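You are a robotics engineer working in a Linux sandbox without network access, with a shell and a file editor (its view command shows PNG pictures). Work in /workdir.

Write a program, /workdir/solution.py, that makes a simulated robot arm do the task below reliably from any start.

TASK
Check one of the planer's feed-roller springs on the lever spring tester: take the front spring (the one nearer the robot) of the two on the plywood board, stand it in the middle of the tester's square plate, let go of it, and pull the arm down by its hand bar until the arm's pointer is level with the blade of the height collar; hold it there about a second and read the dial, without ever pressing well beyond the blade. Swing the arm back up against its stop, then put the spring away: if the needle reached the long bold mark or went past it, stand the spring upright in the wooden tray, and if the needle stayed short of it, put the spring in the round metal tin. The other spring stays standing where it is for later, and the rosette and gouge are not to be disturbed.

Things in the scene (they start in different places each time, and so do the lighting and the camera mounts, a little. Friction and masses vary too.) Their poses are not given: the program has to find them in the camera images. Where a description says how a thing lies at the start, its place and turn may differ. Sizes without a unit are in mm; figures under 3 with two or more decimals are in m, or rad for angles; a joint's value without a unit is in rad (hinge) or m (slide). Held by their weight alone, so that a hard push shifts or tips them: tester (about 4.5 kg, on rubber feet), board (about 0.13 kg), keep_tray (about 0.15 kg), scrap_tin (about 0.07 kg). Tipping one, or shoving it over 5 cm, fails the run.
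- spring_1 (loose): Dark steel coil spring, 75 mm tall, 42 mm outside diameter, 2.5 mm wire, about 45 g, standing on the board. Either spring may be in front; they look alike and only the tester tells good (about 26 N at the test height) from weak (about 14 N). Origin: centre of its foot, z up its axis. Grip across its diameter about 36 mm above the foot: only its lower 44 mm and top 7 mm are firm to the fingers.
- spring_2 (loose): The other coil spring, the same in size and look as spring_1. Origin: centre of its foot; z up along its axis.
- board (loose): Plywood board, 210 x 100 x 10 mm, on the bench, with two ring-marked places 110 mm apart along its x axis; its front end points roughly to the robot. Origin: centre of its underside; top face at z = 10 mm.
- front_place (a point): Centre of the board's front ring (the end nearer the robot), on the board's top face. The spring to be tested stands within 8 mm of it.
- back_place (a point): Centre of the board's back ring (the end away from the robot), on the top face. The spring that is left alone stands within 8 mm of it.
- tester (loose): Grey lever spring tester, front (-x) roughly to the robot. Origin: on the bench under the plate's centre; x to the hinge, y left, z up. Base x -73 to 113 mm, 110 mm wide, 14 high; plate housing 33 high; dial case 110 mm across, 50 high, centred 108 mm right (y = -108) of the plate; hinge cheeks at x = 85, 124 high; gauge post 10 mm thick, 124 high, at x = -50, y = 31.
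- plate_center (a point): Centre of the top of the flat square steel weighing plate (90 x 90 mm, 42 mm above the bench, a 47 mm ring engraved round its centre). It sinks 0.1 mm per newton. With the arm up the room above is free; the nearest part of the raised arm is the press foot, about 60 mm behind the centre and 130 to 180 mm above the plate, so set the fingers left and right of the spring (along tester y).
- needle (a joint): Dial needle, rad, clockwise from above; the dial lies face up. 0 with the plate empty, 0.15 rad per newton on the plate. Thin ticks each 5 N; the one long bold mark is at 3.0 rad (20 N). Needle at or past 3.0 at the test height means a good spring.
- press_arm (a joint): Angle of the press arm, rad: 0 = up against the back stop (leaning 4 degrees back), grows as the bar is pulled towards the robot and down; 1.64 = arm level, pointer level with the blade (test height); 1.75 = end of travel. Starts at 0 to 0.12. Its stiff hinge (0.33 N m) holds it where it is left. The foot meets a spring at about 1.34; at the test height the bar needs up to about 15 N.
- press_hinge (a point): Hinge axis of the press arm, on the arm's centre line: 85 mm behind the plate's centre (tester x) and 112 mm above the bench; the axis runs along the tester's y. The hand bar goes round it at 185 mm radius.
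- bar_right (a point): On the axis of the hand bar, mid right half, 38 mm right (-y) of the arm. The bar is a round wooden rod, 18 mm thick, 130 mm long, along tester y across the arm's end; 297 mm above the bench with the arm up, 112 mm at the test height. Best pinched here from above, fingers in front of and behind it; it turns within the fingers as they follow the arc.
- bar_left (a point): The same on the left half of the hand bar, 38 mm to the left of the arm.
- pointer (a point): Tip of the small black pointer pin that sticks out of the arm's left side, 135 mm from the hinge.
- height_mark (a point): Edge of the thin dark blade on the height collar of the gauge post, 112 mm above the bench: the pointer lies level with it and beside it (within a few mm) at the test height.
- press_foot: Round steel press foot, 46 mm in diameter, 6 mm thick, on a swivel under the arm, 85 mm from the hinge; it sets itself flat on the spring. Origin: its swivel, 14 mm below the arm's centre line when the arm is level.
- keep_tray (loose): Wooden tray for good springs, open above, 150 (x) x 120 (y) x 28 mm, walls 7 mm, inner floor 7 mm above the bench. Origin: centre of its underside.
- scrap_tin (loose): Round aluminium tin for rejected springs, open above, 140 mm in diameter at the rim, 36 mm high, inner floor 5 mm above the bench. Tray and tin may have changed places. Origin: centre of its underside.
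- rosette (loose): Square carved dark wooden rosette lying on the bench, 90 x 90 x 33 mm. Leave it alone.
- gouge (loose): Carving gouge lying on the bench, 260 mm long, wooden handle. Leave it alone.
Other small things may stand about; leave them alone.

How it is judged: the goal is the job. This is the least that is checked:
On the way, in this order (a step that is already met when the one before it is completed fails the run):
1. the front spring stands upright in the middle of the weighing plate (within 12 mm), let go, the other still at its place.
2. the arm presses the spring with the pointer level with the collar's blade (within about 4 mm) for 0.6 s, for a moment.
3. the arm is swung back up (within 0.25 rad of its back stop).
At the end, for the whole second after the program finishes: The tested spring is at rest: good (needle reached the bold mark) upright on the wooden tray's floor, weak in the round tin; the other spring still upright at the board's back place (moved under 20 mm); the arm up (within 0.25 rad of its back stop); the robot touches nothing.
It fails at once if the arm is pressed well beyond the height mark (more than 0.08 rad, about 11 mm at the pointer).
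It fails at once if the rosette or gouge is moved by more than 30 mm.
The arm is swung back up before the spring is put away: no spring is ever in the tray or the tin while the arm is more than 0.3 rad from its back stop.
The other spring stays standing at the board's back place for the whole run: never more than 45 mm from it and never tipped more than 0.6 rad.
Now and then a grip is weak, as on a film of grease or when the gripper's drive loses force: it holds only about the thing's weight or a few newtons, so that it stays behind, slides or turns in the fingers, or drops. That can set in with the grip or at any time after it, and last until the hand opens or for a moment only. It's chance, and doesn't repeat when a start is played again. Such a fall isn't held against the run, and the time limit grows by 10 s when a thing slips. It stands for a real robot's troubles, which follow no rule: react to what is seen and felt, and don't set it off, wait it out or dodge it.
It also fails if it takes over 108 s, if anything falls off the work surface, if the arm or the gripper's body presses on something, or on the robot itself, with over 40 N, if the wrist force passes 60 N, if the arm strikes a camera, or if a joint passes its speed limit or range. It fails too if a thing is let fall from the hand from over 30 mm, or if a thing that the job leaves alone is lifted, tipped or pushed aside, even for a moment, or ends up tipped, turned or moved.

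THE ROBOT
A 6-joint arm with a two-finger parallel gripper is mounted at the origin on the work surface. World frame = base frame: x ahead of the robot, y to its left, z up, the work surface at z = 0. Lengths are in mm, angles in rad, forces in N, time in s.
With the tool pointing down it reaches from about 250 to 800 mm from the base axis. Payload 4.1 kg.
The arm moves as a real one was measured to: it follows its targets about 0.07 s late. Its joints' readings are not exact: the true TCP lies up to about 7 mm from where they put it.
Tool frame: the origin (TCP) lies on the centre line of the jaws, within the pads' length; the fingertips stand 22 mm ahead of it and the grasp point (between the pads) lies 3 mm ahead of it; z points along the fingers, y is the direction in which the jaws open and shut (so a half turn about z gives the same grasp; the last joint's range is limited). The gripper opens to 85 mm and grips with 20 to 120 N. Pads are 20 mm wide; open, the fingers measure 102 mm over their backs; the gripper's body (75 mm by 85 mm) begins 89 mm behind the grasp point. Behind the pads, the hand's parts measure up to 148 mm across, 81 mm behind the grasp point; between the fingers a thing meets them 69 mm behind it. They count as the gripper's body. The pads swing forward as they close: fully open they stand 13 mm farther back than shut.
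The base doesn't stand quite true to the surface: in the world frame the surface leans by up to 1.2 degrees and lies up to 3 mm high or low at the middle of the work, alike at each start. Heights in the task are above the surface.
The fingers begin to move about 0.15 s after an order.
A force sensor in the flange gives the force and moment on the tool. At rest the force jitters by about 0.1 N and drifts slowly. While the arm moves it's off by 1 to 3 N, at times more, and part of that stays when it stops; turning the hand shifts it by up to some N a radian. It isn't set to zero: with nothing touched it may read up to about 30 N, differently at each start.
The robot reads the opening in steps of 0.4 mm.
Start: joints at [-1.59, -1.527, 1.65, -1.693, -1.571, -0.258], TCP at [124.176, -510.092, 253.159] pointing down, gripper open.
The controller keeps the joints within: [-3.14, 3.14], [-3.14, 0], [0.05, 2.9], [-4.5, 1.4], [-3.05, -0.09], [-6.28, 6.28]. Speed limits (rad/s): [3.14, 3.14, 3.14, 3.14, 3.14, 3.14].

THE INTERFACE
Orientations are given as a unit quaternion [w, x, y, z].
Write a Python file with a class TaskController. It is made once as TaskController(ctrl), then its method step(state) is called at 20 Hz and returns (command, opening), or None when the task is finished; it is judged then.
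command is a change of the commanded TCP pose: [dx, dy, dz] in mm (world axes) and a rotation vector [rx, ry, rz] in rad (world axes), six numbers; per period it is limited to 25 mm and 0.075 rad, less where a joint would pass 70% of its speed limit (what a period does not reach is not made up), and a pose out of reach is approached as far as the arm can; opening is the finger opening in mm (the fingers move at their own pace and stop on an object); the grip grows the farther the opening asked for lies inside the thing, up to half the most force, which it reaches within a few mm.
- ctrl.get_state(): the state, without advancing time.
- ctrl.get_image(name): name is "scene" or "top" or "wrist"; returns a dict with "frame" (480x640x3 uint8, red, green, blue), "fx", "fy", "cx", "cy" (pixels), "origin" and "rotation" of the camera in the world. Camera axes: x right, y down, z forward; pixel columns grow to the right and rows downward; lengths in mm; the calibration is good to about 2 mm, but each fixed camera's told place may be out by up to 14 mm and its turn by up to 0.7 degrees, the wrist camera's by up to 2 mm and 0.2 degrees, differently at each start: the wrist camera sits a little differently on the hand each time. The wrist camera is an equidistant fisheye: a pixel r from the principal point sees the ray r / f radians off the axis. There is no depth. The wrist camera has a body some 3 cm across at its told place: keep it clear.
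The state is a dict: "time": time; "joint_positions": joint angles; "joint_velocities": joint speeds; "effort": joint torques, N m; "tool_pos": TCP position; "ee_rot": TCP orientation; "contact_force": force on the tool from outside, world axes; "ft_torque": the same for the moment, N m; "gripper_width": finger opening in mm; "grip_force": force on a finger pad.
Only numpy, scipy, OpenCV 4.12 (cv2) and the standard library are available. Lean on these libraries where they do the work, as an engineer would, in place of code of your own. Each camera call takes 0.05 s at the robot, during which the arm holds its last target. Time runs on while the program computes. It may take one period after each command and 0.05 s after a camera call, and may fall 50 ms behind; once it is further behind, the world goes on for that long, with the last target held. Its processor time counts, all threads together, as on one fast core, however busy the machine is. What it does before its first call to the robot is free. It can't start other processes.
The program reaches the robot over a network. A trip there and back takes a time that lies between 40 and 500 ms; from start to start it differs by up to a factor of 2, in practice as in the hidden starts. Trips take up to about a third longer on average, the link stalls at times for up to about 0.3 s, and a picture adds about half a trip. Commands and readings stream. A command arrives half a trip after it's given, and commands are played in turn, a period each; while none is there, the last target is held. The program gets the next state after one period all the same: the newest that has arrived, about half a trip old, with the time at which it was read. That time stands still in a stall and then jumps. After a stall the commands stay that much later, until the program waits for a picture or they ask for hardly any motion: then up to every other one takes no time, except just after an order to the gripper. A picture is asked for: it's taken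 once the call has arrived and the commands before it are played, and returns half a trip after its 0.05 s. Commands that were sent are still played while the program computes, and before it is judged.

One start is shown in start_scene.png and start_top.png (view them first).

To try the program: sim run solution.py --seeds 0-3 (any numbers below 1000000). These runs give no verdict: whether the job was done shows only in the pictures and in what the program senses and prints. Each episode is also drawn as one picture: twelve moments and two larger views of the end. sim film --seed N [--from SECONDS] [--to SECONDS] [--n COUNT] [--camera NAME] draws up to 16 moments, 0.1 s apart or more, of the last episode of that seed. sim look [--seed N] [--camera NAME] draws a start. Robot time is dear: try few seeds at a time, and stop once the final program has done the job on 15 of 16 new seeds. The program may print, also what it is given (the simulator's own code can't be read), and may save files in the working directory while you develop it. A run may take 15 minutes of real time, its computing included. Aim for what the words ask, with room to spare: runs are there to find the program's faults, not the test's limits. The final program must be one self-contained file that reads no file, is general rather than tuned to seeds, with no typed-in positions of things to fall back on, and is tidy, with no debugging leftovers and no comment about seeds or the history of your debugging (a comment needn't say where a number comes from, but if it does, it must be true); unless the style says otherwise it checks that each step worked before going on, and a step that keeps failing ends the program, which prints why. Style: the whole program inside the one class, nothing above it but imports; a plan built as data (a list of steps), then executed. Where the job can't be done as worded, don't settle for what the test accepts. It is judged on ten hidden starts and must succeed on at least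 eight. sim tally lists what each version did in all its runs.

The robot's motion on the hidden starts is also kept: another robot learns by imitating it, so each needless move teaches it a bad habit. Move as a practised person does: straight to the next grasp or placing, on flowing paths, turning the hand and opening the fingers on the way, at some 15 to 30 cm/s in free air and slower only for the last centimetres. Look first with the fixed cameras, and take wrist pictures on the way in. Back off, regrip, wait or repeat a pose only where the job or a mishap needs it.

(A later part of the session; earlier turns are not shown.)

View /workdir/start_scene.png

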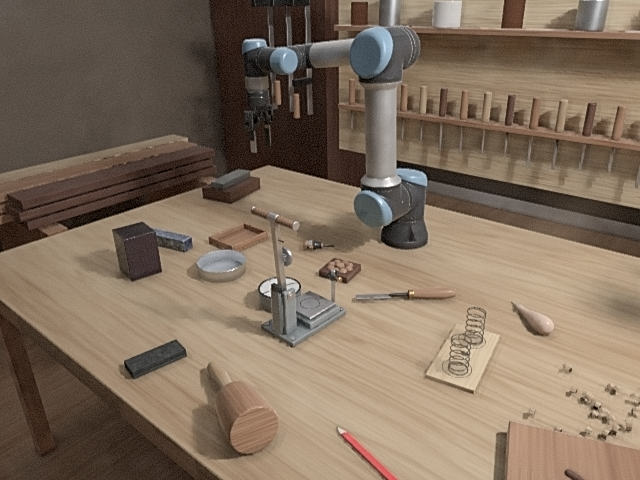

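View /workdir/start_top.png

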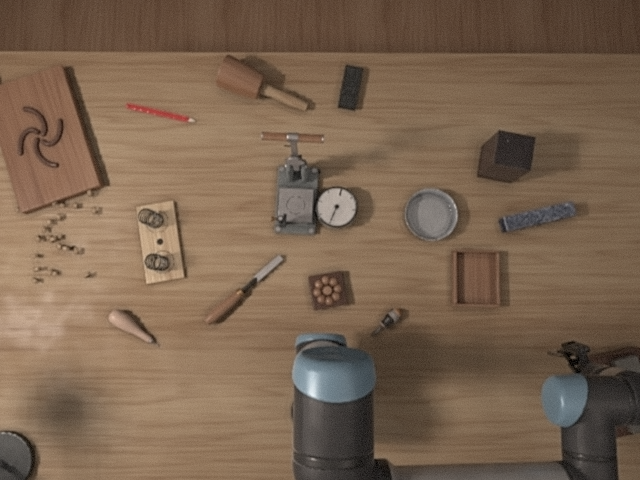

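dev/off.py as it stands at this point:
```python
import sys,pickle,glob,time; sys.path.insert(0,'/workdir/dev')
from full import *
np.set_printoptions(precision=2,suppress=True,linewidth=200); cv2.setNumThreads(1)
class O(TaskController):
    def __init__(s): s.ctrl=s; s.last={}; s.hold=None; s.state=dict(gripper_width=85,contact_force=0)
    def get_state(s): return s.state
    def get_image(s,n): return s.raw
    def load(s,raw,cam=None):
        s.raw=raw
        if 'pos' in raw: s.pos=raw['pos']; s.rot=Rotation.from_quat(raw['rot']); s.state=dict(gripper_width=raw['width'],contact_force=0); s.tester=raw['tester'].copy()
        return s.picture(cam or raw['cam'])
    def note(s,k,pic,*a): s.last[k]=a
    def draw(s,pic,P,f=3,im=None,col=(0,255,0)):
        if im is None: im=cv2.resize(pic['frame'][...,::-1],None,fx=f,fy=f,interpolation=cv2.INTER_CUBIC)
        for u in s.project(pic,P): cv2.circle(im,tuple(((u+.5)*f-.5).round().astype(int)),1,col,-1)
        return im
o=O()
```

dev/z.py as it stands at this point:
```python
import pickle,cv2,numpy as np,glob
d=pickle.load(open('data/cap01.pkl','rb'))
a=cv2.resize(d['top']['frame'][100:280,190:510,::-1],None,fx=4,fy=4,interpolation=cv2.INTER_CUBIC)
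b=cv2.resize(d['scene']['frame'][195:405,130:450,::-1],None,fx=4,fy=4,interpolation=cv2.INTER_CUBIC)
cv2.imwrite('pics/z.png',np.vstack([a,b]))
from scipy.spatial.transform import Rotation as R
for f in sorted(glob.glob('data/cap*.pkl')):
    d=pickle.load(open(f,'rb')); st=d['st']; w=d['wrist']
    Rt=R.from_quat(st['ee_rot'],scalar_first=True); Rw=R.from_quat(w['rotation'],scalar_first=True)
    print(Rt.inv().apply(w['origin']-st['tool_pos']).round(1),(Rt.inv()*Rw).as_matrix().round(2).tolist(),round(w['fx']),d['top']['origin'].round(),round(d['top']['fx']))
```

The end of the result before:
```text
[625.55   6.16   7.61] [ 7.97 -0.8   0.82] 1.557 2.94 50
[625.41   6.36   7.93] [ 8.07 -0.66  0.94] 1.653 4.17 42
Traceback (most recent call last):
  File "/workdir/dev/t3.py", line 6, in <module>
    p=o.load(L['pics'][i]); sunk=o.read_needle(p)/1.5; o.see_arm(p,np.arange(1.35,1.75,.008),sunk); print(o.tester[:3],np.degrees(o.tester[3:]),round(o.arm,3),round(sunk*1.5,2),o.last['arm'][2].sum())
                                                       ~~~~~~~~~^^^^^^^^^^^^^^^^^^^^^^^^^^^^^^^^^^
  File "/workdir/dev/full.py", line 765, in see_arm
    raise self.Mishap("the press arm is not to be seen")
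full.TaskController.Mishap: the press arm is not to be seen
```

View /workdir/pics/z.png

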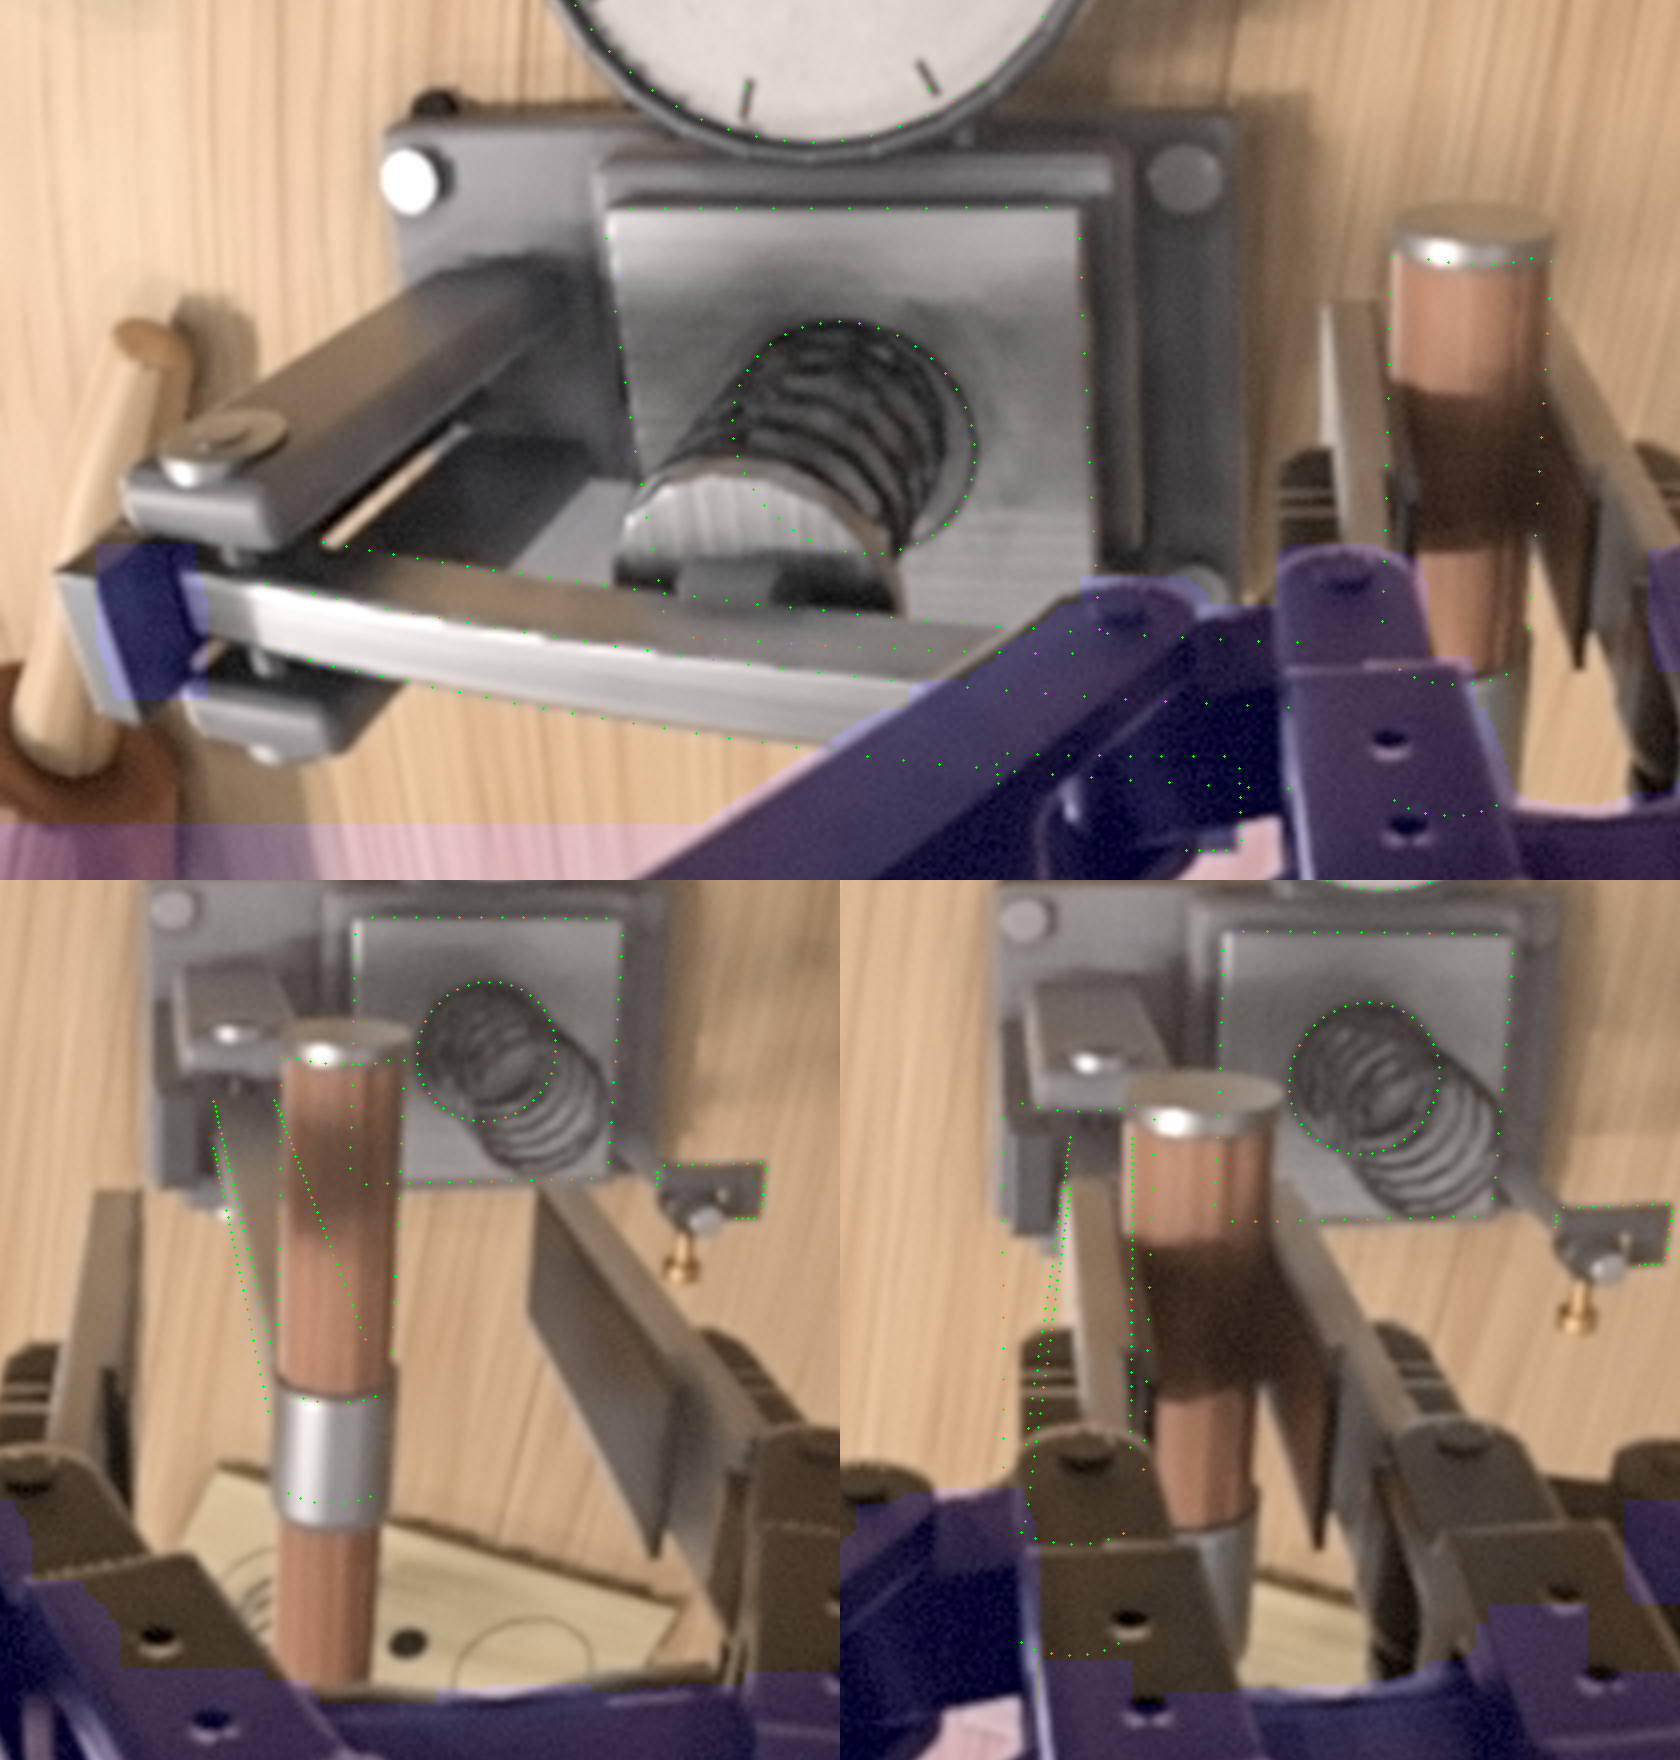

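```bash
cd /workdir; wc -l dev/p_*; cat > dev/t4.py <<'E'
from off import *
ims=[]
for f,i in (('data/r_b_49274.pkl',6),('data/r_b_76799.pkl',7)):
    L=pickle.load(open(f,'rb'))
    p=o.load(L['pics'][i]); sunk=o.read_needle(p)/1.5
    try:o.see_arm(p,np.arange(1.35,1.75,.008),sunk)
    except Exception as e: print(e)
    x,on,_=o.last['arm']; print(x, L['pics'][i]['tester'])
    eye=o.local(x,p['origin'])
    print(np.array([np.minimum(o.edge_responses(p,lambda a:o.placed(x,o.arm_outlines(a,eye)),a,1)[3].max(1),3).sum() for a in np.arange(1.5,1.75,.008)]).round())
    P=o.placed(x[:6],o.tester_outlines(sunk)+o.arm_outlines(x[6],eye))[0]
    ims.append(o.draw(p,P[on],4,o.draw(p,P,4,col=(0,0,255)))[800:1650,0:1700])
cv2.imwrite('pics/z.png',np.vstack(ims))
E
python3 dev/t4.py
```

View /workdir/pics/z.png

```text
   96 dev/p_head.py
  108 dev/p_motion.py
  343 dev/p_steps.py
   91 dev/p_survey.py
  370 dev/p_vision.py
 1008 total
the press arm is not to be seen
[625.4    6.23   7.22   0.14  -0.01   0.02   1.66] [625.27   6.37   8.21   0.14  -0.01   0.02]
[107. 108. 108. 111. 116. 130. 139. 144. 151. 158. 159. 165. 174. 188. 205. 211. 211. 213. 214. 218. 216. 210. 200. 185. 173. 163. 158. 159. 159. 152. 151. 152.]
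[592.43 107.91   9.19  -0.08  -0.02   0.03   1.66] [592.2  107.9    9.09  -0.08  -0.01   0.02]
[ 93.  90.  91.  99. 102. 109. 119. 126. 133. 141. 149. 152. 162. 176. 184. 193. 198. 207. 205. 209. 208. 201. 194. 178. 158. 148. 139. 131. 128. 117. 116. 114.]
```

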